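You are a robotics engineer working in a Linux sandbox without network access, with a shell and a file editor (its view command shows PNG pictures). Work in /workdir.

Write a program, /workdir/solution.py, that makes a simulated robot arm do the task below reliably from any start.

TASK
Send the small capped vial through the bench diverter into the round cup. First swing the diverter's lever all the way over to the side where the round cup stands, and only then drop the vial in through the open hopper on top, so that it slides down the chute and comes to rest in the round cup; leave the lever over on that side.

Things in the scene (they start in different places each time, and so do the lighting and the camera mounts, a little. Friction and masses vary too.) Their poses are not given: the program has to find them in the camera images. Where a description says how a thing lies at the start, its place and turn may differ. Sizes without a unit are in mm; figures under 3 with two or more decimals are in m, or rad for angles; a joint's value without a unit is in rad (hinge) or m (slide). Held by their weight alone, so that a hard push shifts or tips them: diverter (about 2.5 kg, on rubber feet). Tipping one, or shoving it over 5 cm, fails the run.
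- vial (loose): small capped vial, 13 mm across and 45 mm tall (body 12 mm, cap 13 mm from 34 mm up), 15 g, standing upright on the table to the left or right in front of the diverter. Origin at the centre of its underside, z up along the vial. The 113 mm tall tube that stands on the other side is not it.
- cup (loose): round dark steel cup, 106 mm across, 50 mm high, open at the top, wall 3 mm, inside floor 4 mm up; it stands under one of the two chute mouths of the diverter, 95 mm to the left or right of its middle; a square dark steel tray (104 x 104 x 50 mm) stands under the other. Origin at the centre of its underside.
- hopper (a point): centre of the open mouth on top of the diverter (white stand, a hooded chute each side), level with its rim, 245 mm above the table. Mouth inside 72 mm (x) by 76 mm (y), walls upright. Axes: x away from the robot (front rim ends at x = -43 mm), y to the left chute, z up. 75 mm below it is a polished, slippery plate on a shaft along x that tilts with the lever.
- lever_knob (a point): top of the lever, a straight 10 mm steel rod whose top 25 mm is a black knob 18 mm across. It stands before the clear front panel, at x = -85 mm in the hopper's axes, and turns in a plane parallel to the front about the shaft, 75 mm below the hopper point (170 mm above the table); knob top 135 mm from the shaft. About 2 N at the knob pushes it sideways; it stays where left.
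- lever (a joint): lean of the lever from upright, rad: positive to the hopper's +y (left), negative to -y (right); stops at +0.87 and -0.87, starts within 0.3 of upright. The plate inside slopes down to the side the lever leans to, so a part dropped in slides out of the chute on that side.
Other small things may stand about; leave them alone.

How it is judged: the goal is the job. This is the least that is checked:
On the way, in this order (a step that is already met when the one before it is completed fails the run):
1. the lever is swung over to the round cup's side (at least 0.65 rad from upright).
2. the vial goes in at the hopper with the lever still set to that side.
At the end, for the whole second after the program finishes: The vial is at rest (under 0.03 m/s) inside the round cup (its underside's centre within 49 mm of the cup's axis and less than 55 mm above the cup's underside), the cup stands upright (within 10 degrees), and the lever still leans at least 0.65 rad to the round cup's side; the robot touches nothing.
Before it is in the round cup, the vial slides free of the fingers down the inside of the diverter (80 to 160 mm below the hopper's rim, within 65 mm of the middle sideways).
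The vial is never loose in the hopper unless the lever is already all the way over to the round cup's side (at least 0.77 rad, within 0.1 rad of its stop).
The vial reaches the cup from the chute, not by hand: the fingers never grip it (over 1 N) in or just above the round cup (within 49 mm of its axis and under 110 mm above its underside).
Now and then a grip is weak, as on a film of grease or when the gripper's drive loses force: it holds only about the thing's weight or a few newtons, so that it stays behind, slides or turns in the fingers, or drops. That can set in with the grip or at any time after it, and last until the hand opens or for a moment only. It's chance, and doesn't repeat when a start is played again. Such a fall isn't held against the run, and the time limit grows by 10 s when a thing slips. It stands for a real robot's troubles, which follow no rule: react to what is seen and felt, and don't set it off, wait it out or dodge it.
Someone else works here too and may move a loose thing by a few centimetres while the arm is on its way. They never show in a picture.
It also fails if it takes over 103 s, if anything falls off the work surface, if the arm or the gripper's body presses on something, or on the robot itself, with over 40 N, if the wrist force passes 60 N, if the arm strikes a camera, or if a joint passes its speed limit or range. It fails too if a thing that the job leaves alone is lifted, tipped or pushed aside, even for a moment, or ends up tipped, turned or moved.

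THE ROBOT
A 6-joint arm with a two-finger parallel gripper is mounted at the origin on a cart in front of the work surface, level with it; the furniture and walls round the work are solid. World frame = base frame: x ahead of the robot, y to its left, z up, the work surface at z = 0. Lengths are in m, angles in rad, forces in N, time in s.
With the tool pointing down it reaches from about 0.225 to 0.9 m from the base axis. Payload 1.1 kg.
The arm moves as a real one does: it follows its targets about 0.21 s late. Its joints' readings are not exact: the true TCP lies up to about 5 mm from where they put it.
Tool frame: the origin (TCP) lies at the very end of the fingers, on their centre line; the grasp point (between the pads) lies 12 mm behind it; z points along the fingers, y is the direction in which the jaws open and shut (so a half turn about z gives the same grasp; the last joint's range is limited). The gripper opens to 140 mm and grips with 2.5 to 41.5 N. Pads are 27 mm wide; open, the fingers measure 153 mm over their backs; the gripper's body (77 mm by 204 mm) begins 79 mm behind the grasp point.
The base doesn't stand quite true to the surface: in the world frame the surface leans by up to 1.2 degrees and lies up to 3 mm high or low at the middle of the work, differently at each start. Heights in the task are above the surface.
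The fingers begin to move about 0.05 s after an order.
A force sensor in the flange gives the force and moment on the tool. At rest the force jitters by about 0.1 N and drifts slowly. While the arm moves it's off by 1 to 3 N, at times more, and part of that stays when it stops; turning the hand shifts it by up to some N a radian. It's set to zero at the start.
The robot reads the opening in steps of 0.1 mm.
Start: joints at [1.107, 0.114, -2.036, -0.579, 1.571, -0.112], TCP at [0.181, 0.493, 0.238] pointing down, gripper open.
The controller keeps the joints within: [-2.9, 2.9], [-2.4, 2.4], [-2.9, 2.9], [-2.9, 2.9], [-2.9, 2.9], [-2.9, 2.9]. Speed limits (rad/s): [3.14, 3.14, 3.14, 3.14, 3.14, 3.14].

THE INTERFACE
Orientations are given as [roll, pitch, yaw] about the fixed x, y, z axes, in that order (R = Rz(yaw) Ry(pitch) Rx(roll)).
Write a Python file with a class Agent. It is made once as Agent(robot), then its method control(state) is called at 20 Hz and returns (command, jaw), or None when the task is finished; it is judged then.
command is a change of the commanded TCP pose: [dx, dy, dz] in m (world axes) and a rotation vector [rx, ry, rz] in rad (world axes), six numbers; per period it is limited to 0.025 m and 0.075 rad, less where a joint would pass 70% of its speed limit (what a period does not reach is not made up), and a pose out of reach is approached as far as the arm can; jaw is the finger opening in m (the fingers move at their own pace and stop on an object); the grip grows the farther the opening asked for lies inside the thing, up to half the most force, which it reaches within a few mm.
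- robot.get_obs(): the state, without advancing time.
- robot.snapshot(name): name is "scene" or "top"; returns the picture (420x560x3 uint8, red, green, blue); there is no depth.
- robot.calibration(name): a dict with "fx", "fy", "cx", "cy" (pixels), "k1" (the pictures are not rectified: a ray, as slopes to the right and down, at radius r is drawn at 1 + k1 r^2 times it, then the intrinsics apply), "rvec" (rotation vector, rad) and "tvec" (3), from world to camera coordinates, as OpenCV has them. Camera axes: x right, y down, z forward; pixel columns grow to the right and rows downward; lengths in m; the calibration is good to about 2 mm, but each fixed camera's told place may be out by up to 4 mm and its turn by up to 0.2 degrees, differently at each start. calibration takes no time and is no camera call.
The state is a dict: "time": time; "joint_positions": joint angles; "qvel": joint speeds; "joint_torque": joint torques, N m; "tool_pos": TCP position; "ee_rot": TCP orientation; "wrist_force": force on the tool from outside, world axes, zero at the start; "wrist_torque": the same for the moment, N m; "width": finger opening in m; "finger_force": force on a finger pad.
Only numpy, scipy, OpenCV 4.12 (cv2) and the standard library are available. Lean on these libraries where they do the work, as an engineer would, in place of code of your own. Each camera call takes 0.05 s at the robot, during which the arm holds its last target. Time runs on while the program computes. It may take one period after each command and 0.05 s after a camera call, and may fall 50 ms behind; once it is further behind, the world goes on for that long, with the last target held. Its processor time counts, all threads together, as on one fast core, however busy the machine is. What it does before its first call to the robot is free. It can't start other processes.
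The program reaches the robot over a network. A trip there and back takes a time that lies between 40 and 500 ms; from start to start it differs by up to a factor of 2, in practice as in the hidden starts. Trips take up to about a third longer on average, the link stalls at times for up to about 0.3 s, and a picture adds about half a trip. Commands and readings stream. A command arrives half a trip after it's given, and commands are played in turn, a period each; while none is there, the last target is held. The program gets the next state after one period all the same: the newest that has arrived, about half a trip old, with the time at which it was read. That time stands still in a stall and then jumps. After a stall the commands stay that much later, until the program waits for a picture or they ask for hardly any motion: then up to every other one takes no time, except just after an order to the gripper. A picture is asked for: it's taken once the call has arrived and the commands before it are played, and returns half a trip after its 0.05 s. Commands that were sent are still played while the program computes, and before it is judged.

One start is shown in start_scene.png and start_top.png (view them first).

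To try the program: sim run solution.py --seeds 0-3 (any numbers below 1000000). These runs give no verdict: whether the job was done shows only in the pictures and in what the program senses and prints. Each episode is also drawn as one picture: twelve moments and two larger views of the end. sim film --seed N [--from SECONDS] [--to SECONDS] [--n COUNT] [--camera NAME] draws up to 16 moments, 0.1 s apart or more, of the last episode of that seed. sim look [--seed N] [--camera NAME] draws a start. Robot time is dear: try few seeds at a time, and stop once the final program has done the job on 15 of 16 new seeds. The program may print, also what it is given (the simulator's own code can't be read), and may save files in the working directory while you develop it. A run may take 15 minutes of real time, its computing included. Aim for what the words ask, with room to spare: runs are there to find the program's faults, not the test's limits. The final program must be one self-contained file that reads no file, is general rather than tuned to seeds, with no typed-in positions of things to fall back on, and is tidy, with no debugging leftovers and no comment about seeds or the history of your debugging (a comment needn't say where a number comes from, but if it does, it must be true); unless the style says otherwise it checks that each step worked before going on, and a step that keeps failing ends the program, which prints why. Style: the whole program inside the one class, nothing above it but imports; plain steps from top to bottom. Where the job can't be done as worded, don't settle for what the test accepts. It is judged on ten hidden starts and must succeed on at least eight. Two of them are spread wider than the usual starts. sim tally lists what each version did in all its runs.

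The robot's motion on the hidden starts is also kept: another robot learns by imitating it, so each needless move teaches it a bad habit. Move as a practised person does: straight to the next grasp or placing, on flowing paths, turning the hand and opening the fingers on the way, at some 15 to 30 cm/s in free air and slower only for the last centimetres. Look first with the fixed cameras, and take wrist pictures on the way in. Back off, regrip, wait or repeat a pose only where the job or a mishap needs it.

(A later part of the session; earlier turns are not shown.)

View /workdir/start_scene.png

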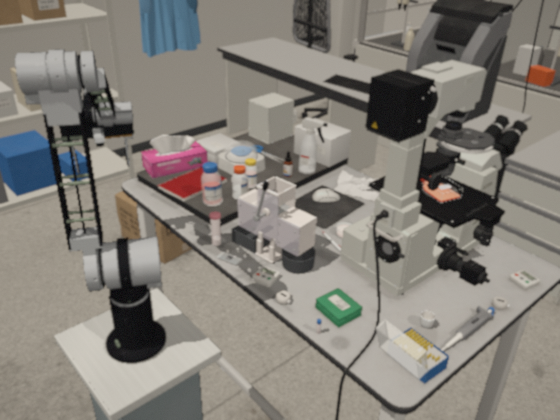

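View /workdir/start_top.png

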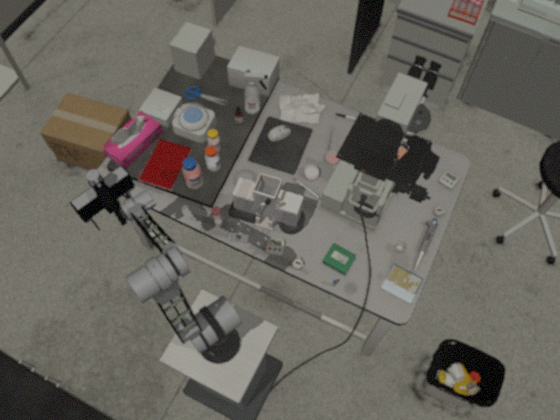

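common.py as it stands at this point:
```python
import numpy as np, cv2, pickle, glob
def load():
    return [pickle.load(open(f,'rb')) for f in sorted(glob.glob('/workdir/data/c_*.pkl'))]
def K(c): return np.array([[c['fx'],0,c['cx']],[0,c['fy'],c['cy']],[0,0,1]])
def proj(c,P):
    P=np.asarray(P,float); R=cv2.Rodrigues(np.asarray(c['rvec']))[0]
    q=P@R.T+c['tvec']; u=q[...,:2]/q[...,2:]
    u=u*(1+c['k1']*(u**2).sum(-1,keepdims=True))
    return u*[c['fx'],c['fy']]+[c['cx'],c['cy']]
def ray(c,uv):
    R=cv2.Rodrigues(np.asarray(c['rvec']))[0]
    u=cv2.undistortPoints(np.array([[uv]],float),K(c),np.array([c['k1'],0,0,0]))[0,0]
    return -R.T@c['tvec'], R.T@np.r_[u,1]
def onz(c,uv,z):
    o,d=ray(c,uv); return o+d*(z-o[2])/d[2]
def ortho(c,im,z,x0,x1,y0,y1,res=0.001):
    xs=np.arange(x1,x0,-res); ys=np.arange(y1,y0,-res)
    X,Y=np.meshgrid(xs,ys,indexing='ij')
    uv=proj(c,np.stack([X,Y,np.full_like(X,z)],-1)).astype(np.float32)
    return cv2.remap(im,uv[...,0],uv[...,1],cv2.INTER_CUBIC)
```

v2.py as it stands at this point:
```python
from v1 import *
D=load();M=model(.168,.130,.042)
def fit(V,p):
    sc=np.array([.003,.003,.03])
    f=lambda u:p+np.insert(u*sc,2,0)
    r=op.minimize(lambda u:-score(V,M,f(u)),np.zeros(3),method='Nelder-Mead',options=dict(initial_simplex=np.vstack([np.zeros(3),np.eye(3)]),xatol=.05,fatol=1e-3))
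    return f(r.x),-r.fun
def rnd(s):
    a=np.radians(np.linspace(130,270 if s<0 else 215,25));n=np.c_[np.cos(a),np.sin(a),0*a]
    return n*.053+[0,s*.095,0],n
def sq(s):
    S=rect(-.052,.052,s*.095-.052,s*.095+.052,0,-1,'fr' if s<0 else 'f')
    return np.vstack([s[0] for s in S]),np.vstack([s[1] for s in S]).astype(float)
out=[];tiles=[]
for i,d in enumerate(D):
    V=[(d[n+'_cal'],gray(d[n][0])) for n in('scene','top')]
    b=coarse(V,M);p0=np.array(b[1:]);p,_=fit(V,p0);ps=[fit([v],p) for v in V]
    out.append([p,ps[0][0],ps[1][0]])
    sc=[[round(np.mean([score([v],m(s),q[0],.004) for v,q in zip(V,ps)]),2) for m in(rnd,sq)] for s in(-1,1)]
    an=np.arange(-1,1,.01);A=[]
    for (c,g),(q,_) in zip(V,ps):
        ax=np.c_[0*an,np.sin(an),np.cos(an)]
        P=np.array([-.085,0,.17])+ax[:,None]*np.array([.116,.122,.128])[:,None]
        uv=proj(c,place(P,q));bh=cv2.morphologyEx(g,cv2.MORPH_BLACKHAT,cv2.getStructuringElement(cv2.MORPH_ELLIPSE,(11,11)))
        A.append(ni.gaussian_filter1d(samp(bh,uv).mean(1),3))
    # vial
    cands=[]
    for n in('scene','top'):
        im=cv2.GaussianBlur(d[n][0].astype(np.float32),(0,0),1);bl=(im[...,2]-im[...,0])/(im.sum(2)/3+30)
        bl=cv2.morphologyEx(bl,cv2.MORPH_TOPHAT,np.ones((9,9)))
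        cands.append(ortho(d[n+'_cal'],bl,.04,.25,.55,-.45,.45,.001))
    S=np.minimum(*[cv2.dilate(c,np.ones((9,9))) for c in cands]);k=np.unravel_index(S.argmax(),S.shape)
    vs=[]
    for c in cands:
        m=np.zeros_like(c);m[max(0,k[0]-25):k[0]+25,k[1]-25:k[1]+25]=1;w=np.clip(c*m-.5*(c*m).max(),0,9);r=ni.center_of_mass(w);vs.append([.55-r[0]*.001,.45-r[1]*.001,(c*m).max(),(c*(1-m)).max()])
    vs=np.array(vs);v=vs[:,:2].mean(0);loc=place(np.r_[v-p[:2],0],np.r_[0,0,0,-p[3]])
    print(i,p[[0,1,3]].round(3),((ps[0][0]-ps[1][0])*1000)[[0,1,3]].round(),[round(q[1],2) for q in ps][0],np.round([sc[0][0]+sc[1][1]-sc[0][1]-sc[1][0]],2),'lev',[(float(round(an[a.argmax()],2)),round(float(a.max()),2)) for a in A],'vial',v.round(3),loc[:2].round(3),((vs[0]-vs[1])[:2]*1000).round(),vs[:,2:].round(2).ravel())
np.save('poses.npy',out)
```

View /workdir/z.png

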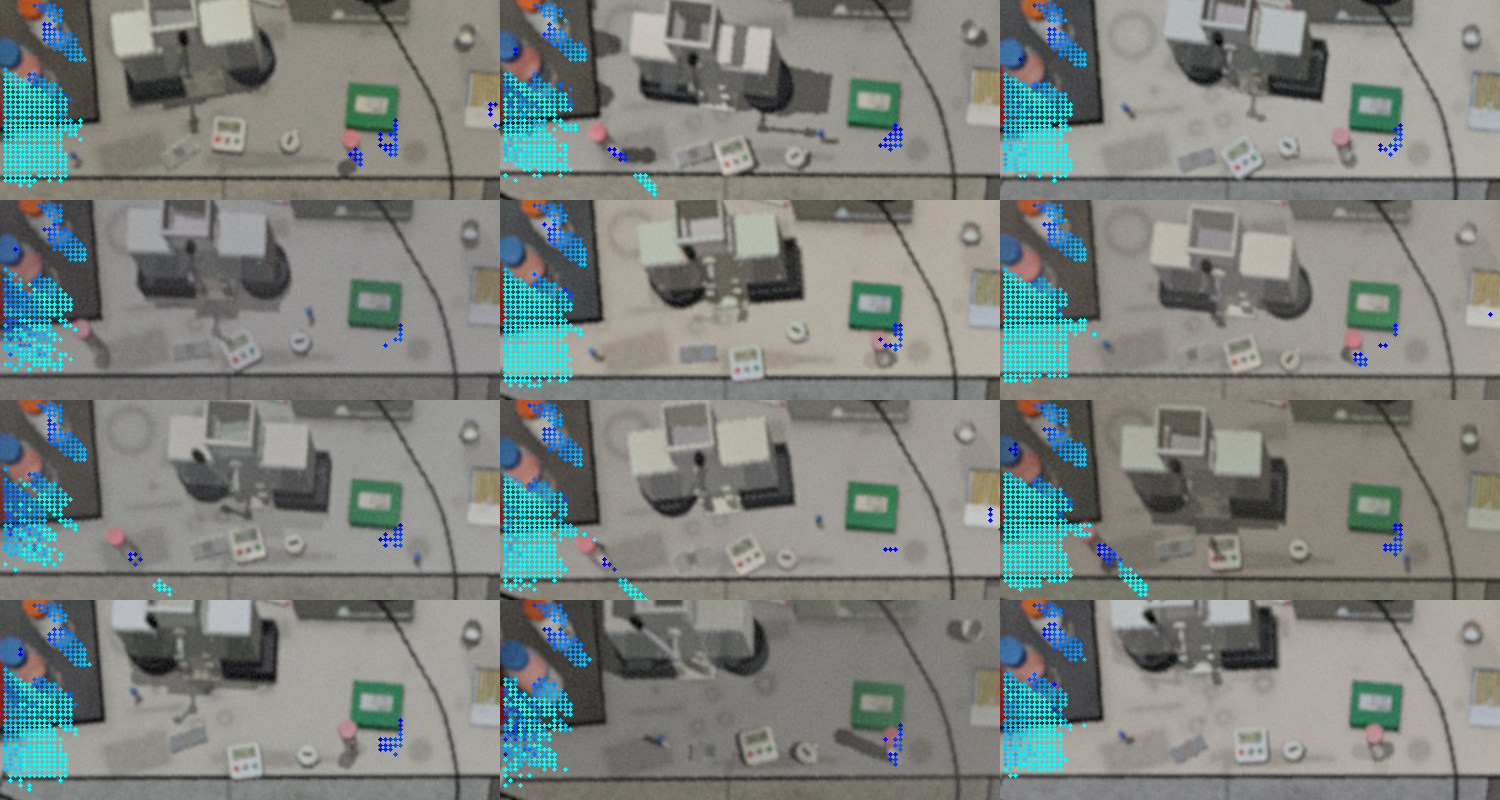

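```bash
cd /workdir; cat > solution.py <<'E'
import itertools

import cv2
import numpy as np
from scipy import interpolate, ndimage, optimize
from scipy.spatial.transform import Rotation


class Agent:
    """Swings the diverter's lever to the round cup, then drops the vial into the hopper.

    A hand pose is (x, y, z, yaw, lean): the TCP, the hand's turn about the vertical, and its
    lean about the jaw axis (positive: body back towards the robot). The diverter's frame has
    the hopper's axes and its origin on the table. The steps are generators of commands.
    """

    CAMERAS = ("scene", "top")
    PERIOD = 0.05
    SPEED, ACCELERATION = 0.28, 0.7
    TRIES = 4

    # The diverter, in its own frame.
    RIM_Z, HOOD_Z, HOOD_Y, HALF_DEPTH, CUP_Y = 0.245, 0.168, 0.130, 0.043, 0.095
    SHAFT = np.array([-0.085, 0.0, 0.170])
    LEVER_STOP, LEVER_SET = 0.87, 0.81
    KNOB_RADIUS, PUSH_RADIUS = 0.009, 0.118

    # The vial: height of the cap's middle when standing and when lying.
    CAP_STANDING, CAP_LYING = 0.040, 0.0065

    # The hand. Boxes are (centre, half size) in the tool frame: body, side bracket, fingers.
    FINGER_THICKNESS, JAW_OPEN, JAW_RELEASE = 0.0065, 0.040, 0.028
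    HAND_BOXES = (((0.0, 0.0, -0.201), (0.039, 0.102, 0.110)),
                  ((-0.060, 0.0, -0.160), (0.030, 0.025, 0.100)),
                  ((0.0, 0.0, -0.060), (0.014, 0.027, 0.060)))

    def __init__(self, robot):
        self.robot = robot
        self.cameras = {name: self.read_camera(name) for name in self.CAMERAS}
        self.state = robot.get_obs()
        self.pose = np.r_[self.state["tool_pos"], self.state["ee_rot"][2], 0.0]
        self.jaw = self.state["width"]
        self.steps = self.job()

    def control(self, state):
        self.state = state
        try:
            return next(self.steps, None)
        except RuntimeError as reason:
            print("Giving up:", reason)
            return None

    # ------------------------------------------------------------------ the job

    def job(self):
        vial = self.survey()
        yield from self.swing_lever()
        vial = yield from self.pick(vial)
        yield from self.drop()
        print("Done")

    def survey(self):
        """Finds the diverter, the cup's side, the lever, the vial and the bottles."""
        self.first = self.look(*self.CAMERAS)
        self.origin, self.heading = self.find_diverter(self.first)
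        self.side = self.find_cup_side(self.first)
        self.lever = self.find_lever(self.first)
        caps = self.find_blue_caps(self.first)
        self.bottles = [cap for cap, size in caps if size > 0.025 and cap[2] > 0.08]
        small = [cap for cap, size in caps if size < 0.025 and abs(cap[2] - self.CAP_STANDING) < 0.02]
        return np.r_[small[0][:2], self.CAP_STANDING]

    def swing_lever(self):
        start = self.fingertip(self.lever) - [0, self.side * 0.026, 0]
        if self.side > 0:
            way = [start + [-0.075, 0.05, 0.005], start + [-0.045, -0.01, 0], start + [0, -0.01, 0]]
        else:
            way = [start + [-0.03, 0.07, 0.005], start + [0, 0.02, 0], start]
        way = [self.hand_at(p) for p in way]
        arc = [self.hand_at(self.fingertip(a)) for a in np.linspace(self.lever, 0.76, 8)]
        self.jaw = 0.0
        yield from self.move(way + arc, [self.SPEED, self.SPEED, 0.12] + [0.09] * 8)
        yield from self.move([self.hand_at(self.fingertip(a)) for a in (0.85, 0.93)], 0.012)
        yield from self.hold(0.5)

    def pick(self, cap):
        grasp = self.plan_grasp(cap)
        here = self.to_local(self.pose[:3])
        clear = self.hand_at(here + [-0.01, -self.side * 0.012, 0.02])
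        front = self.hand_at(here + [-0.08, 0, 0.02])
        self.jaw = 0.0
        yield from self.move([clear, front, self.backed_off(grasp, 0.2), self.backed_off(grasp, 0.055)],
                             jaw=self.JAW_OPEN)
        cap = self.find_cap_near(self.look("scene"), cap)
        grasp = self.plan_grasp(cap)
        yield from self.move([self.backed_off(grasp, 0.04), grasp], [0.12, 0.07])
        yield from self.hold(0.15)
        self.jaw = 0.0
        yield from self.hold(0.8)
        self.grasp = grasp

    def drop(self):
        grasp = self.grasp
        release = np.r_[self.to_world([0, 0, self.RIM_Z - 0.005]), grasp[3:]]
        over = release + [0, 0, 0.09, 0, 0]
        up = self.backed_off(grasp, 0.3)
        up[2] = over[2]
        yield from self.move([self.backed_off(grasp, 0.08), up, over, release], [0.2, self.SPEED, self.SPEED, 0.1])
        yield from self.hold(0.2)
        self.jaw = self.JAW_RELEASE
        yield from self.hold(0.5)
        yield from self.move([self.backed_off(release, 0.07)])

    # ------------------------------------------------------------------ planning

    def to_world(self, points):
        return self.placed(points, self.origin, self.heading)

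    def to_local(self, points):
        return self.placed(points - self.origin, 0.0, -self.heading)

    @staticmethod
    def placed(points, origin, heading):
        c, s = np.cos(heading), np.sin(heading)
        return np.asarray(points) @ np.array([[c, s, 0], [-s, c, 0], [0, 0, 1]]) + origin

    @staticmethod
    def rotation(pose):
        return Rotation.from_euler("xyz", [np.pi, -pose[4], pose[3]])

    def hand_at(self, local):
        """The upright hand, square to the diverter, at a point of the diverter's frame."""
        return np.r_[self.to_world(local), self.heading, 0.0]

    def backed_off(self, pose, distance):
        return np.r_[pose[:3] - self.rotation(pose).apply([0, 0, distance]), pose[3:]]

    def on_lever(self, angle, radius):
        """Points of the lever's axis when it leans by angle towards the cup."""
        angle, radius = np.broadcast_arrays(angle, radius)
        return self.SHAFT + np.stack([0 * angle, self.side * radius * np.sin(angle), radius * np.cos(angle)], -1)

    def fingertip(self, angle):
        """Where the TCP is when the back of the shut fingers has pushed the knob to angle."""
        behind = [0, -self.side * np.cos(angle), np.sin(angle)]
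        contact = self.on_lever(angle, self.PUSH_RADIUS) + self.KNOB_RADIUS * np.array(behind)
        return contact - [0, self.side * self.FINGER_THICKNESS, 0]

    def obstacles(self):
        """Points on the diverter, its lever and the bottles."""
        def block(x, y, top):
            return np.mgrid[-x:x:5j, -y:y:int(y / 0.008) * 1j, 0.02:top:int(top / 0.025) * 1j].reshape(3, -1).T

        rod = self.on_lever(self.LEVER_STOP, np.linspace(-0.01, 0.14, 12)) - [self.KNOB_RADIUS, 0, 0]
        diverter = np.vstack([block(self.HALF_DEPTH, 0.045, self.RIM_Z), block(0.053, 0.148, 0.05),
                              block(self.HALF_DEPTH, self.HOOD_Y, self.HOOD_Z), rod])
        points = [self.to_world(diverter)]
        for cap in self.bottles:
            turn, z = np.mgrid[0:2 * np.pi:17j, 0.02:cap[2]:8j].reshape(2, -1)
            points.append(np.c_[cap[0] + 0.05 * np.cos(turn), cap[1] + 0.05 * np.sin(turn), z])
        return np.vstack(points)

    def plan_grasp(self, cap):
        """The least turned and leaning grasp whose way in is clear of the obstacles."""
        points = self.obstacles()
        points = points[np.linalg.norm(points[:, :2] - cap[:2], axis=1) < 0.25]
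        options = []
        for yaw, lean in itertools.product(np.linspace(-0.9, 0.9, 13), np.linspace(0, 0.6, 7)):
            pose = self.backed_off(np.r_[cap - [0, 0, 0.006], yaw, lean], -0.012)
            in_tool = self.rotation(pose).apply(points - pose[:3], inverse=True)
            room = 0.03
            for centre, half in self.HAND_BOXES:
                outside = np.abs(in_tool - centre) - half
                room = min(room, outside.max(axis=1).min(initial=1.0))
            options.append((lean + 0.3 * abs(yaw - 0.5 * np.arctan2(cap[1], cap[0])) - 40 * room, room, pose))
        _, self.room, pose = min(options, key=lambda option: option[0])
        return pose

    # ------------------------------------------------------------------ motion

    def command(self, pose):
        turn = (self.rotation(pose) * self.rotation(self.pose).inv()).as_rotvec()
        step = np.r_[pose[:3] - self.pose[:3], turn]
        self.pose = pose
        return step, self.jaw

    def hold(self, seconds):
        for _ in range(round(seconds / self.PERIOD)):
            yield self.command(self.pose)

    def move(self, corners, speeds=SPEED, jaw=None, until=None):
        """Follows a rounded path along corners, no faster than each corner's speed.

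        The jaw is set a third of the way along. Returns True if until() stopped the move.
        """
        speeds = np.broadcast_to(speeds, len(corners))
        polygon = np.c_[np.vstack([self.pose, *corners]), np.r_[speeds[0], speeds]]
        degree = min(2, len(corners))
        knots = np.r_[[0] * degree, np.linspace(0, 1, len(polygon) - degree + 1), [1] * degree]
        path = interpolate.BSpline(knots, polygon, degree)(np.linspace(0, 1, 300))
        path, limit = path[:, :5], path[:, 5]
        chords = np.diff(path, axis=0) * [1, 1, 1, 0.2, 0.2]
        lengths = np.linalg.norm(chords, axis=1) + 1e-9
        bend = np.linalg.norm(np.diff(chords / lengths[:, None], axis=0), axis=1) / lengths[1:]
        square = np.minimum(limit ** 2, np.r_[0, self.ACCELERATION / (bend + 1e-9), 0])
        gain = 2 * self.ACCELERATION * np.r_[0, np.cumsum(lengths)]
        square = np.minimum(np.minimum.accumulate(square - gain) + gain,
                            np.minimum.accumulate((square + gain)[::-1])[::-1] - gain)
        speed = np.sqrt(np.maximum(square, 1e-8))
        times = np.r_[0, np.cumsum(2 * lengths / (speed[1:] + speed[:-1]))]
        ticks = np.linspace(0, times[-1], int(times[-1] / self.PERIOD) + 2)[1:]
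        for tick, pose in zip(ticks, interpolate.interp1d(times, path, axis=0)(ticks)):
            if until and until():
                return True
            if jaw is not None and tick > times[-1] / 3:
                self.jaw = jaw
            yield self.command(pose)
        return False

    # ------------------------------------------------------------------ cameras

    def read_camera(self, name):
        told = self.robot.calibration(name)
        return {"matrix": np.array([[told["fx"], 0, told["cx"]], [0, told["fy"], told["cy"]], [0, 0, 1]]),
                "distortion": np.array([told["k1"], 0, 0, 0]),
                "rotation": Rotation.from_rotvec(told["rvec"]).as_matrix(),
                "shift": np.array(told["tvec"], float)}

    def look(self, *names):
        return {name: self.robot.snapshot(name).astype(np.float32) for name in names}

    def project(self, name, points):
        camera = self.cameras[name]
        seen = points @ camera["rotation"].T + camera["shift"]
        slope = seen[..., :2] / seen[..., 2:]
        slope = slope * (1 + camera["distortion"][0] * (slope ** 2).sum(-1, keepdims=True))
        return slope * np.diag(camera["matrix"])[:2] + camera["matrix"][:2, 2]

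    def ray(self, name, pixel):
        camera = self.cameras[name]
        slope = cv2.undistortPoints(np.array([[pixel]], float), camera["matrix"], camera["distortion"])
        direction = np.r_[slope.ravel(), 1] @ camera["rotation"]
        return -camera["shift"] @ camera["rotation"], direction / np.linalg.norm(direction)

    def sample(self, name, image, points):
        pixels = self.project(name, points)
        return ndimage.map_coordinates(image, [pixels[..., 1], pixels[..., 0]], order=1, mode="nearest")

    @staticmethod
    def brightness(picture):
        return np.log(picture.mean(axis=2) + 10)

    # ------------------------------------------------------------------ seeing

    @staticmethod
    def outline(x, y, z, sides, inward=1):
        """Rows of (point, direction to the brighter side) along the sides of a level rectangle."""
        ends = {"f": ((x[0], y[0]), (x[0], y[1]), (1, 0)), "b": ((x[1], y[0]), (x[1], y[1]), (-1, 0)),
                "r": ((x[0], y[0]), (x[1], y[0]), (0, 1)), "l": ((x[0], y[1]), (x[1], y[1]), (0, -1))}
        return np.array([[(*point, z), (inward * normal[0], inward * normal[1], 0)]
                         for a, b, normal in map(ends.get, sides) for point in np.linspace(a, b, 16)[2:-2]])

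    def edge_score(self, grey, edges, origin, heading):
        """From -1 to 1: how well the pictures show these edges of a thing at this pose."""
        sides = self.placed([edges[:, 0] + 0.003 * edges[:, 1], edges[:, 0] - 0.003 * edges[:, 1]], origin, heading)
        return np.mean([np.tanh(np.subtract(*self.sample(name, grey[name], sides)) / 0.15) for name in grey])

    def find_diverter(self, pictures):
        """Matches the bright edges of the rim and the hoods: all over the bench, then finely."""
        grey = {name: self.brightness(picture) for name, picture in pictures.items()}
        depth = (-self.HALF_DEPTH, self.HALF_DEPTH)
        edges = np.vstack([self.outline(depth, (-0.045, 0.045), self.RIM_Z, "fblr"),
                           self.outline((-0.035, 0.035), (-0.037, 0.037), self.RIM_Z, "fblr", -1),
                           self.outline(depth, (-self.HOOD_Y, -0.044), self.HOOD_Z, "fbr"),
                           self.outline(depth, (0.06, self.HOOD_Y), self.HOOD_Z, "fl")])
        cell, half = 0.004, 36
        x, y = np.mgrid[0.2:0.92:cell, -0.44:0.48:cell]
        slopes = {}
        for z in (self.RIM_Z, self.HOOD_Z):
            slopes[z] = np.zeros((*x.shape, 2), np.float32)
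            for name in grey:
                slope = np.dstack(np.gradient(self.sample(name, grey[name], np.dstack([x, y, 0 * x + z]))))
                slopes[z] += slope / (np.linalg.norm(slope, axis=2, keepdims=True) + 0.05)
        matches = []
        for heading in np.linspace(-0.6, 0.6, 21):
            match = 0
            for z in slopes:
                turned = self.placed(edges[edges[:, 0, 2] == z], 0.0, heading)[..., :2]
                template = np.zeros((2 * half + 1, 2 * half + 1, 2), np.float32)
                np.add.at(template, tuple(half + np.round(turned[:, 0].T / cell).astype(int)), turned[:, 1])
                match = match + cv2.matchTemplate(slopes[z], template, cv2.TM_CCORR)
            i, j = np.unravel_index(match.argmax(), match.shape)
            matches.append((match[i, j], x[i + half, j + half], y[i + half, j + half], heading))
        rough = np.array(max(matches)[1:])

        fits = {}
        for name in grey:
            fit = optimize.minimize(
                lambda p: -self.edge_score({name: grey[name]}, edges, np.r_[p[:2], 0], p[2]), rough,
                method="Nelder-Mead", options={"initial_simplex": rough + np.eye(4, 3) * [0.004, 0.004, 0.04],
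                                               "xatol": 3e-4, "fatol": 1e-3})
            fits[name] = fit.x
        self.fits = fits
        agreed = np.mean(list(fits.values()), axis=0)
        for name, fit in fits.items():
            camera = self.cameras[name]
            camera["shift"] += camera["rotation"] @ np.r_[fit[:2] - agreed[:2], 0]
        origin, heading = np.r_[agreed[:2], 0], agreed[2]
        if self.edge_score(grey, edges, origin, heading) < 0.35:
            raise RuntimeError("the diverter is not to be seen")
        return origin, heading

    def find_cup_side(self, pictures):
        """+1 if the round cup stands on the left, -1 if on the right, by the two dark outlines."""
        grey = {name: self.brightness(picture) for name, picture in pictures.items()}
        roundness = {}
        for side, last, sides in ((1, 215, "f"), (-1, 270, "fr")):
            turn = np.radians(np.linspace(130, last, 25))
            outward = np.c_[np.cos(turn), np.sin(turn), 0 * turn]
            circle = np.stack([0.053 * outward, outward], axis=1)
            square = self.outline((-0.052, 0.052), (-0.052, 0.052), 0.0, sides, -1)
            centre = self.to_world([0, side * self.CUP_Y, 0])
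            roundness[side] = (self.edge_score(grey, circle, centre, self.heading)
                               - self.edge_score(grey, square, centre, self.heading))
        self.roundness = roundness
        return max(roundness, key=roundness.get)

    def find_lever(self, pictures):
        """The lever's lean towards the cup, from the dark spot of its knob."""
        angles = np.arange(-0.4, 1.0, 0.01)
        knob = self.to_world(self.on_lever(angles[:, None], [0.116, 0.122, 0.128]))
        disc = cv2.getStructuringElement(cv2.MORPH_ELLIPSE, (11, 11))
        darkness = [self.sample(name, cv2.morphologyEx(self.brightness(picture), cv2.MORPH_BLACKHAT, disc), knob)
                    for name, picture in pictures.items()]
        darkness = ndimage.gaussian_filter1d(np.mean(darkness, axis=(0, 2)), 3)
        self.darkness = darkness.max()
        return angles[darkness.argmax()]

    @staticmethod
    def blue_spots(picture):
        """(pixel, width in pixels) of each blue patch."""
        picture = cv2.GaussianBlur(picture, (0, 0), 0.8)
        blue = (picture[..., 2] - picture[..., 0]) / (picture.mean(axis=2) + 30)
        blue = cv2.morphologyEx(blue, cv2.MORPH_TOPHAT, np.ones((25, 25), np.uint8))
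        labels, _ = ndimage.label(blue > 0.16)
        spots = []
        for label, box in enumerate(ndimage.find_objects(labels), 1):
            patch = blue[box] * (labels[box] == label)
            if patch.max() > 0.24:
                weight = np.maximum(patch - 0.5 * patch.max(), 0)
                row, column = ndimage.center_of_mass(weight)
                spots.append(((column + box[1].start, row + box[0].start), np.sqrt(np.count_nonzero(weight))))
        return spots

    def find_blue_caps(self, pictures):
        """(place, width) of the blue things over the bench that both cameras see, best match first."""
        rays = [[(*self.ray(name, pixel), width / self.cameras[name]["matrix"][0, 0])
                 for pixel, width in self.blue_spots(pictures[name])] for name in self.CAMERAS]
        caps = []
        for (a, along_a, width_a), (b, along_b, width_b) in itertools.product(*rays):
            cosine = along_a @ along_b
            ranges = np.linalg.solve([[1, -cosine], [cosine, -1]], [(b - a) @ along_a, (b - a) @ along_b])
            ends = np.array([a + ranges[0] * along_a, b + ranges[1] * along_b])
            gap, place, widths = np.linalg.norm(ends[0] - ends[1]), ends.mean(axis=0), ranges * [width_a, width_b]
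            if gap < 0.012 and widths.max() < 2 * widths.min() and 0.25 < place[0] < 0.75 and abs(place[1]) < 0.55:
                caps.append((gap, place, widths.mean()))
        return [cap[1:] for cap in sorted(caps, key=lambda cap: cap[0])]

    def find_cap_near(self, pictures, cap):
        """The vial's cap in one picture, if it is still at about the same height and place."""
        (name, picture), = pictures.items()
        places = []
        for pixel, width in self.blue_spots(picture):
            start, along = self.ray(name, pixel)
            place = start + along * (cap[2] - start[2]) / along[2]
            if width < 7 and np.linalg.norm(place - cap) < 0.08:
                places.append(place)
        return min(places, key=lambda place: np.linalg.norm(place - cap), default=None)
E
cat > off.py <<'E'
from common import *
import time,importlib,solution
np.set_printoptions(precision=3,suppress=True,linewidth=200)
class Fake:
    def __init__(s,d): s.d=d
    def calibration(s,n): return s.d[n+'_cal']
    def get_obs(s): return s.d['obs']
    def snapshot(s,n): return s.d[n][0]
if __name__=='__main__':
  for i,d in enumerate(load()):
    a=solution.Agent(Fake(d));t=time.time();v=a.survey();t1=time.time();g=a.plan_grasp(v);t2=time.time()
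    print(i,a.origin[:2],round(a.heading,2),a.side,np.array(list(a.roundness.values())),round(a.lever,2),round(a.darkness,2),[np.r_[c,s] for c,s in a.find_blue_caps(a.first) if c[2]>-.03],g[3:],round(a.room,3),round(t1-t,2),round(t2-t1,2))
E
python3 off.py
```

```text
0 [0.569 0.09 ] 0.12 -1 [-0.414  0.362] 0.23 1.28 [array([0.377, 0.335, 0.045, 0.011]), array([ 0.476, -0.249,  0.011,  0.074])] [0.3 0. ] 0.03 0.19 0.01
1 [0.538 0.068] -0.17 -1 [-0.407  0.367] -0.08 1.03 [array([0.432, 0.247, 0.047, 0.013]), array([0.302, 0.134, 0.375, 0.015]), array([0.403, 0.479, 0.577, 0.025])] [-0.  0.] 0.03 0.18 0.01
2 [0.53  0.057] -0.14 -1 [-0.204  0.231] 0.26 1.26 [array([ 0.416, -0.144,  0.038,  0.01 ]), array([ 0.48 , -0.244,  0.002,  0.073]), array([0.395, 0.475, 0.583, 0.025])] [0.75 0.  ] 0.03 0.18 0.01
3 [0.594 0.097] 0.02 1 [ 0.252 -0.042] -0.31 1.19 [array([0.469, 0.192, 0.04 , 0.011]), array([ 0.473, -0.256,  0.01 ,  0.072]), array([0.382, 0.469, 0.575, 0.023])] [-0.15  0.2 ] 0.03 0.18 0.01
4 [0.571 0.   ] -0.14 1 [ 0.161 -0.423] -0.11 0.95 [array([0.741, 0.532, 0.129, 0.056]), array([0.469, 0.24 , 0.043, 0.01 ]), array([ 0.473, -0.251,  0.021,  0.069])] [-0.45  0.  ] 0.03 0.18 0.01
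5 [0.555 0.01 ] -0.07 1 [ 0.545 -0.217] 0.21 1.19 [array([0.456, 0.231, 0.047, 0.01 ]), array([0.251, 0.243, 0.783, 0.011]), array([ 0.473, -0.255,  0.011,  0.075]), array([0.391, 0.471, 0.58 , 0.026])] [-0.6  0. ] 0.03 0.19 0.01
6 [0.558 0.067] -0.05 -1 [-0.52   0.311] 0.24 0.65 [array([ 0.462, -0.122,  0.044,  0.01 ]), array([0.749, 0.537, 0.131, 0.056]), array([ 0.255, -0.202,  0.566,  0.011]), array([0.396, 0.462, 0.599, 0.023])] [0.6 0.1] 0.03 0.18 0.01
7 [0.576 0.096] -0.09 1 [ 0.358 -0.219] 0.05 0.99 [array([0.378, 0.329, 0.046, 0.011])] [0.3 0. ] 0.03 0.18 0.01
8 [0.544 0.047] 0.07 1 [ 0.283 -0.351] 0.04 0.91 [array([0.383, 0.3  , 0.045, 0.01 ]), array([ 0.478, -0.256,  0.019,  0.065])] [0.3 0. ] 0.03 0.18 0.01
9 [0.583 0.097] 0.06 -1 [-0.462  0.193] -0.23 1.24 [array([0.387, 0.328, 0.044, 0.011]), array([ 0.482, -0.249,  0.01 ,  0.074])] [0.3 0. ] 0.03 0.17 0.01
10 [0.526 0.021] -0.11 -1 [-0.404  0.356] 0.11 0.62 [array([0.399, 0.275, 0.045, 0.011]), array([0.615, 0.352, 0.238, 0.038])] [0.3 0. ] 0.03 0.17 0.01
11 [ 0.517 -0.022] -0.14 1 [ 0.378 -0.201] 0.23 1.15 [array([ 0.379, -0.164,  0.042,  0.01 ]), array([ 0.467, -0.253,  0.012,  0.075])] [-0.15  0.  ] 0.03 0.18 0.01
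12 [ 0.537 -0.013] -0.08 1 [ 0.507 -0.337] 0.27 0.97 [array([ 0.369, -0.336,  0.042,  0.011])] [-0.3  0. ] 0.03 0.17 0.0
13 [0.573 0.08 ] -0.09 -1 [-0.03   0.329] 0.04 1.21 [array([ 0.476, -0.256,  0.018,  0.071]), array([0.4  , 0.329, 0.036, 0.011]), array([0.39 , 0.48 , 0.575, 0.023]), array([0.327, 0.353, 0.614, 0.02 ])] [0.3 0. ] 0.03 0.17 0.01
14 [0.525 0.063] 0.1 1 [ 0.37 -0.26] -0.22 0.89 [array([ 0.448, -0.142,  0.042,  0.01 ]), array([0.743, 0.541, 0.129, 0.054]), array([0.602, 0.353, 0.237, 0.037]), array([0.34 , 0.158, 0.686, 0.021])] [0.45 0.  ] 0.03 0.17 0.01
15 [0.564 0.006] -0.15 1 [ 0.176 -0.208] -0.17 0.84 [array([ 0.378, -0.184,  0.039,  0.01 ]), array([ 0.48 , -0.25 ,  0.005,  0.072])] [-0.3  0. ] 0.03 0.17 0.01
16 [0.519 0.073] -0.06 1 [ 0.228 -0.266] -0.11 1.04 [array([ 0.479, -0.249,  0.001,  0.074]), array([ 0.373, -0.313,  0.035,  0.01 ]), array([0.351, 0.145, 0.688, 0.021]), array([0.393, 0.472, 0.58 , 0.025])] [-0.3  0. ] 0.03 0.17 0.0
17 [0.564 0.058] -0.13 -1 [-0.018  0.092] -0.04 1.0 [array([ 0.385, -0.26 ,  0.035,  0.011])] [-0.3  0. ] 0.03 0.18 0.0
18 [0.598 0.098] -0.05 1 [ 0.376 -0.317] 0.1 1.24 [array([0.504, 0.225, 0.043, 0.011]), array([ 0.481, -0.252,  0.013,  0.074]), array([0.394, 0.479, 0.58 , 0.025]), array([0.748, 0.534, 0.128, 0.056]), array([0.332, 0.353, 0.62 , 0.021])] [-0.15  0.3 ] 0.018 0.17 0.01
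19 [0.535 0.017] -0.15 1 [0.248 0.017] -0.25 0.63 [array([0.394, 0.307, 0.022, 0.011])] [0.3 0. ] 0.03 0.18 0.01
20 [0.596 0.11 ] 0.01 -1 [-0.082  0.236] -0.28 1.32 [array([0.411, 0.172, 0.038, 0.011]), array([0.488, 0.363, 0.121, 0.024]), array([0.488, 0.454, 0.189, 0.03 ])] [0.15 0.  ] 0.03 0.18 0.01
21 [0.532 0.007] -0.13 1 [ 0.282 -0.483] -0.05 0.87 [array([ 0.403, -0.304,  0.044,  0.011])] [-0.3  0. ] 0.03 0.18 0.0
22 [0.603 0.094] 0.04 1 [ 0.347 -0.387] 0.16 0.97 [array([0.41 , 0.238, 0.047, 0.011]), array([0.744, 0.53 , 0.125, 0.056])] [0.15 0.  ] 0.03 0.18 0.01
23 [0.524 0.044] -0.11 1 [ 0.205 -0.281] 0.07 0.94 [array([0.389, 0.232, 0.038, 0.012]), array([0.294, 0.3  , 0.625, 0.018]), array([0.398, 0.492, 0.567, 0.025])] [-0.3  0. ] 0.03 0.19 0.01
```

```bash
cd /workdir; python3 - <<'E'
from off import *
D=load();t=[]
for i in (1,5,10,20):
  r=[]
  for n,sl in(('scene',np.s_[130:340,150:350]),('top',np.s_[110:320,160:360])):
    p=cv2.GaussianBlur(D[i][n][0].astype(np.float32),(0,0),.8)
    b=(p[...,2]-p[...,:2].mean(2))/(p.mean(2)+30);b=cv2.morphologyEx(b,cv2.MORPH_TOPHAT,np.ones((25,25),np.uint8))
    r.append(cv2.applyColorMap(np.clip(b[sl]*400,0,255).astype(np.uint8),cv2.COLORMAP_TURBO))
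  t.append(cv2.vconcat(r))
cv2.imwrite('z.png',cv2.resize(cv2.hconcat(t),None,fx=2.4,fy=2.4,interpolation=cv2.INTER_NEAREST))
a=solution.Agent(Fake(D[1]));a.survey()
for n in a.CAMERAS: print(a.project(n,np.array([.511,.393,.2])),[np.r_[s[0],s[1]].round(1) for s in a.blue_spots(a.first[n])])
E
```

View /workdir/z.png

```text
[210.018 159.114] [array([195. ,  31.8,   6.4]), array([556.9,  54.9,  10.2]), array([149.7,  49.6,   9.2]), array([ 33.9, 135.6,   8.7]), array([259.3, 140.2,   6.2]), array([241.9, 142.9,  12.1]), array([  0.7, 152.6,   7.8]), array([ 51.9, 145.3,   4. ]), array([ 68.3, 162.3,  21.9]), array([195.9, 154.9,   6.9]), array([209.1, 160. ,  10.9]), array([ 89.6, 165.5,  10.2]), array([233.9, 164.8,   3. ]), array([434.3, 167.4,   7.3]), array([ 49.6, 181.6,   7.9]), array([211.2, 171.1,   8.2]), array([ 79.8, 180.3,   4.9]), array([213.6, 181.9,   7.3]), array([ 62.4, 182.9,   3.7]), array([ 25.8, 193.8,   8.5]), array([221. , 222.3,   3.6]), array([497.5, 289.3,   4.7]), array([435. , 332.7,   5.5]), array([442. , 352.4,  14.8])]
[195.347 167.668] [array([465.1,   4.7,  14. ]), array([466.1,  15.8,   9.6]), array([197.8,  96. ,  11.1]), array([197.9, 118.4,  15.2]), array([136.8, 118.2,   6.3]), array([133.3, 137.1,  21.9]), array([222.5, 132.6,   2. ]), array([158.4, 140. ,   6.1]), array([199.3, 160.8,  18.8]), array([148. , 162.6,  16.1]), array([112.4, 166.2,  11.1]), array([393.4, 172.4,   2.8]), array([223.5, 218.4,   3.5]), array([ 93.1, 220.1,   2.4]), array([442.1, 221.3,   3.3]), array([345.7, 263.3,  18.5]), array([412.8, 282.7,   3. ]), array([477. , 371.7,   2.4]), array([461.5, 378.3,  16.3]), array([492.2, 375.1,   4.1]), array([472.8, 389.5,   6.9]), array([495.1, 390.1,   3.7]), array([488.7, 397. ,   5.7])]
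```

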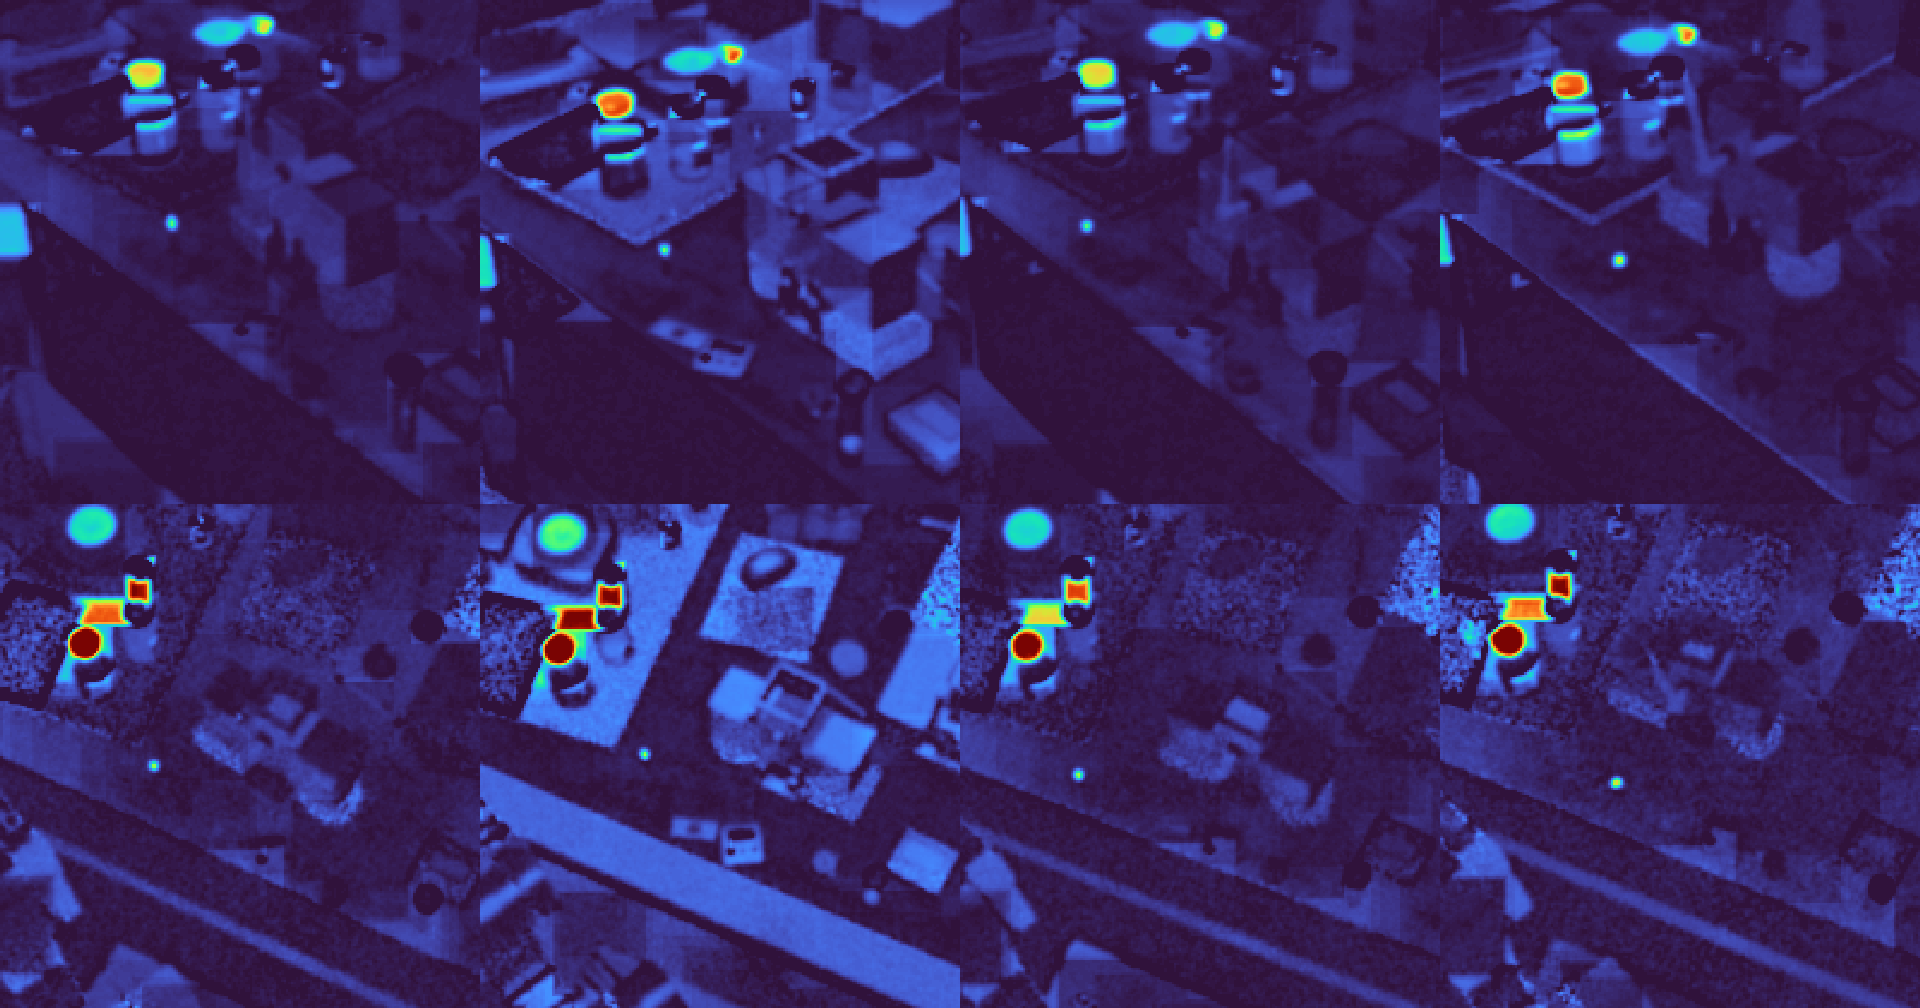

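```bash
cd /workdir; python3 - <<'E'
s=open('solution.py').read()
s=s.replace('''        blue = (picture[..., 2] - picture[..., 0]) / (picture.mean(axis=2) + 30)
        blue = cv2.morphologyEx(blue, cv2.MORPH_TOPHAT, np.ones((25, 25), np.uint8))
        labels, _ = ndimage.label(blue > 0.16)
''','''        bench = picture[130:330:4, 180:380:4].reshape(-1, 3) + 1
        red, green, blue = cv2.split(picture / np.median(bench / bench.mean(axis=1, keepdims=True), axis=0))
        blue = (blue - (red + green) / 2) / ((red + green + blue) / 3 + 30)
        labels, _ = ndimage.label(blue > 0.13)
''').replace("patch.max() > 0.24","patch.max() > 0.18")
s=s.replace('''        sides = self.placed([edges[:, 0] + 0.003 * edges[:, 1], edges[:, 0] - 0.003 * edges[:, 1]], origin, heading)
        return np.mean([np.tanh(np.subtract(*self.sample(name, grey[name], sides)) / 0.15) for name in grey])
''','''        bright, dark = (self.placed(edges[:, 0] + step * edges[:, 1], origin, heading) for step in (0.003, -0.003))
        steps = [self.sample(name, grey[name], bright) - self.sample(name, grey[name], dark) for name in grey]
        return np.tanh(np.array(steps) / 0.15).mean(axis=(0, -1))
''')
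s=s.replace('''            fit = optimize.minimize(
                lambda p: -self.edge_score({name: grey[name]}, edges, np.r_[p[:2], 0], p[2]), rough,
                method="Nelder-Mead", options={"initial_simplex": rough + np.eye(4, 3) * [0.004, 0.004, 0.04],
''','''            view = {name: grey[name]}
            near = np.mgrid[-0.018:0.018:13j, -0.018:0.018:13j, 0:1].reshape(3, -1).T
            start = rough + near[self.edge_score(view, edges, near[:, None] + rough * [1, 1, 0], rough[2]).argmax()]
            fit = optimize.minimize(
                lambda p: -self.edge_score(view, edges, p * [1, 1, 0], p[2]), start,
                method="Nelder-Mead", options={"initial_simplex": start + np.eye(4, 3) * [0.003, 0.003, 0.04],
''')
open('solution.py','w').write(s)
E
python3 off.py | sed 's/array//g'
```

```text
0 [0.569 0.09 ] 0.12 -1 [-0.416  0.362] 0.23 1.28 [([0.511, 0.401, 0.186, 0.041]), ([0.377, 0.335, 0.045, 0.011]), ([0.745, 0.537, 0.126, 0.054])] [0.3 0. ] 0.03 0.2 0.01
1 [0.538 0.067] -0.17 -1 [-0.408  0.366] -0.08 1.03 [([0.432, 0.247, 0.047, 0.013]), ([0.514, 0.399, 0.194, 0.04 ])] [0.15 0.2 ] 0.03 0.19 0.01
2 [0.53  0.057] -0.14 -1 [-0.204  0.231] 0.26 1.26 [([ 0.416, -0.144,  0.038,  0.011]), ([0.511, 0.401, 0.191, 0.041])] [0.75 0.  ] 0.03 0.21 0.01
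3 [0.594 0.097] 0.02 1 [ 0.252 -0.042] -0.31 1.19 [([0.504, 0.395, 0.184, 0.041]), ([0.469, 0.192, 0.04 , 0.011]), ([0.742, 0.531, 0.132, 0.054])] [-0.15  0.2 ] 0.03 0.21 0.01
4 [0.571 0.   ] -0.14 1 [ 0.162 -0.423] -0.11 0.95 [([0.469, 0.239, 0.043, 0.01 ]), ([0.74 , 0.533, 0.129, 0.056]), ([0.506, 0.398, 0.189, 0.04 ])] [0.75 0.  ] 0.025 0.19 0.01
5 [0.555 0.01 ] -0.07 1 [ 0.546 -0.216] 0.21 1.19 [([0.742, 0.529, 0.14 , 0.056]), ([0.456, 0.231, 0.047, 0.01 ]), ([0.508, 0.393, 0.192, 0.041]), ([0.365, 0.159, 0.256, 0.012])] [0.15 0.5 ] 0.03 0.2 0.01
6 [0.558 0.067] -0.06 -1 [-0.521  0.311] 0.24 0.65 [([ 0.461, -0.122,  0.044,  0.01 ]), ([0.514, 0.401, 0.188, 0.041]), ([0.749, 0.537, 0.131, 0.055]), ([ 0.255, -0.203,  0.566,  0.011])] [0.6 0.1] 0.03 0.2 0.01
7 [0.576 0.096] -0.09 1 [ 0.357 -0.222] 0.05 0.99 [([0.51 , 0.398, 0.194, 0.041]), ([0.378, 0.329, 0.046, 0.011])] [0.3 0. ] 0.03 0.19 0.01
8 [0.544 0.047] 0.07 1 [ 0.283 -0.35 ] 0.04 0.91 [([0.747, 0.534, 0.129, 0.056]), ([0.383, 0.3  , 0.045, 0.01 ]), ([0.511, 0.397, 0.188, 0.041])] [0.3 0. ] 0.03 0.19 0.01
9 [0.583 0.097] 0.06 -1 [-0.462  0.193] -0.23 1.24 [([0.387, 0.328, 0.044, 0.01 ]), ([0.514, 0.4  , 0.187, 0.041])] [0.3 0. ] 0.03 0.2 0.01
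10 [0.526 0.021] -0.11 -1 [-0.404  0.356] 0.11 0.62 [([0.399, 0.275, 0.045, 0.011]), ([0.516, 0.403, 0.19 , 0.041])] [0.3 0. ] 0.03 0.2 0.01
11 [ 0.517 -0.022] -0.14 1 [ 0.377 -0.2  ] 0.23 1.15 [([0.5  , 0.397, 0.179, 0.041]), ([ 0.379, -0.164,  0.042,  0.01 ]), ([0.732, 0.528, 0.126, 0.054])] [-0.15  0.  ] 0.03 0.21 0.01
12 [ 0.537 -0.013] -0.08 1 [ 0.507 -0.337] 0.27 0.97 [([ 0.369, -0.336,  0.043,  0.012]), ([0.515, 0.399, 0.188, 0.041])] [-0.3  0. ] 0.03 0.21 0.01
13 [0.573 0.08 ] -0.09 -1 [-0.033  0.329] 0.04 1.21 [([0.511, 0.402, 0.181, 0.041]), ([0.4  , 0.329, 0.036, 0.011])] [0.3 0. ] 0.03 0.21 0.01
14 [0.525 0.063] 0.1 1 [ 0.371 -0.26 ] -0.22 0.89 [([0.504, 0.405, 0.186, 0.041]), ([ 0.448, -0.142,  0.042,  0.011])] [0.45 0.  ] 0.03 0.2 0.01
15 [0.564 0.006] -0.15 1 [ 0.175 -0.208] -0.17 0.84 [([ 0.378, -0.184,  0.039,  0.01 ]), ([0.508, 0.395, 0.192, 0.041]), ([0.742, 0.529, 0.143, 0.055])] [-0.3  0. ] 0.03 0.2 0.01
16 [0.519 0.073] -0.06 1 [ 0.229 -0.268] -0.11 1.04 [([ 0.373, -0.313,  0.035,  0.01 ]), ([0.509, 0.401, 0.189, 0.041])] [-0.3  0. ] 0.03 0.19 0.0
17 [0.564 0.058] -0.13 -1 [-0.018  0.092] -0.04 1.0 [([0.51 , 0.401, 0.187, 0.041]), ([ 0.385, -0.26 ,  0.035,  0.011]), ([0.749, 0.538, 0.133, 0.054])] [-0.3  0. ] 0.03 0.19 0.01
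18 [0.598 0.098] -0.05 1 [ 0.375 -0.316] 0.1 1.24 [([0.512, 0.4  , 0.185, 0.04 ]), ([0.504, 0.225, 0.043, 0.01 ]), ([0.748, 0.535, 0.128, 0.055])] [-0.15  0.4 ] 0.021 0.2 0.01
19 [0.533 0.006] -0.14 1 [ 0.417 -0.121] -0.1 0.99 [([0.504, 0.399, 0.187, 0.04 ]), ([0.742, 0.537, 0.133, 0.053]), ([0.381, 0.288, 0.044, 0.011])] [0.3 0. ] 0.03 0.2 0.01
20 [0.596 0.11 ] 0.01 -1 [-0.082  0.235] -0.28 1.32 [([0.411, 0.172, 0.038, 0.011]), ([0.508, 0.399, 0.179, 0.042]), ([0.312, 0.1  , 0.294, 0.014])] [0.15 0.  ] 0.03 0.21 0.01
21 [0.532 0.008] -0.14 1 [ 0.282 -0.482] -0.05 0.87 [([0.521, 0.412, 0.184, 0.041]), ([ 0.403, -0.304,  0.043,  0.011])] [-0.3  0. ] 0.03 0.2 0.01
22 [0.603 0.094] 0.04 1 [ 0.347 -0.386] 0.16 0.97 [([0.507, 0.393, 0.187, 0.041]), ([0.743, 0.53 , 0.126, 0.055]), ([0.41 , 0.238, 0.047, 0.011])] [0.15 0.  ] 0.03 0.2 0.01
23 [0.524 0.044] -0.11 1 [ 0.205 -0.281] 0.07 0.94 [([0.389, 0.232, 0.038, 0.012]), ([0.75 , 0.534, 0.128, 0.054]), ([0.512, 0.403, 0.183, 0.041])] [-0.3  0. ] 0.03 0.21 0.01
```

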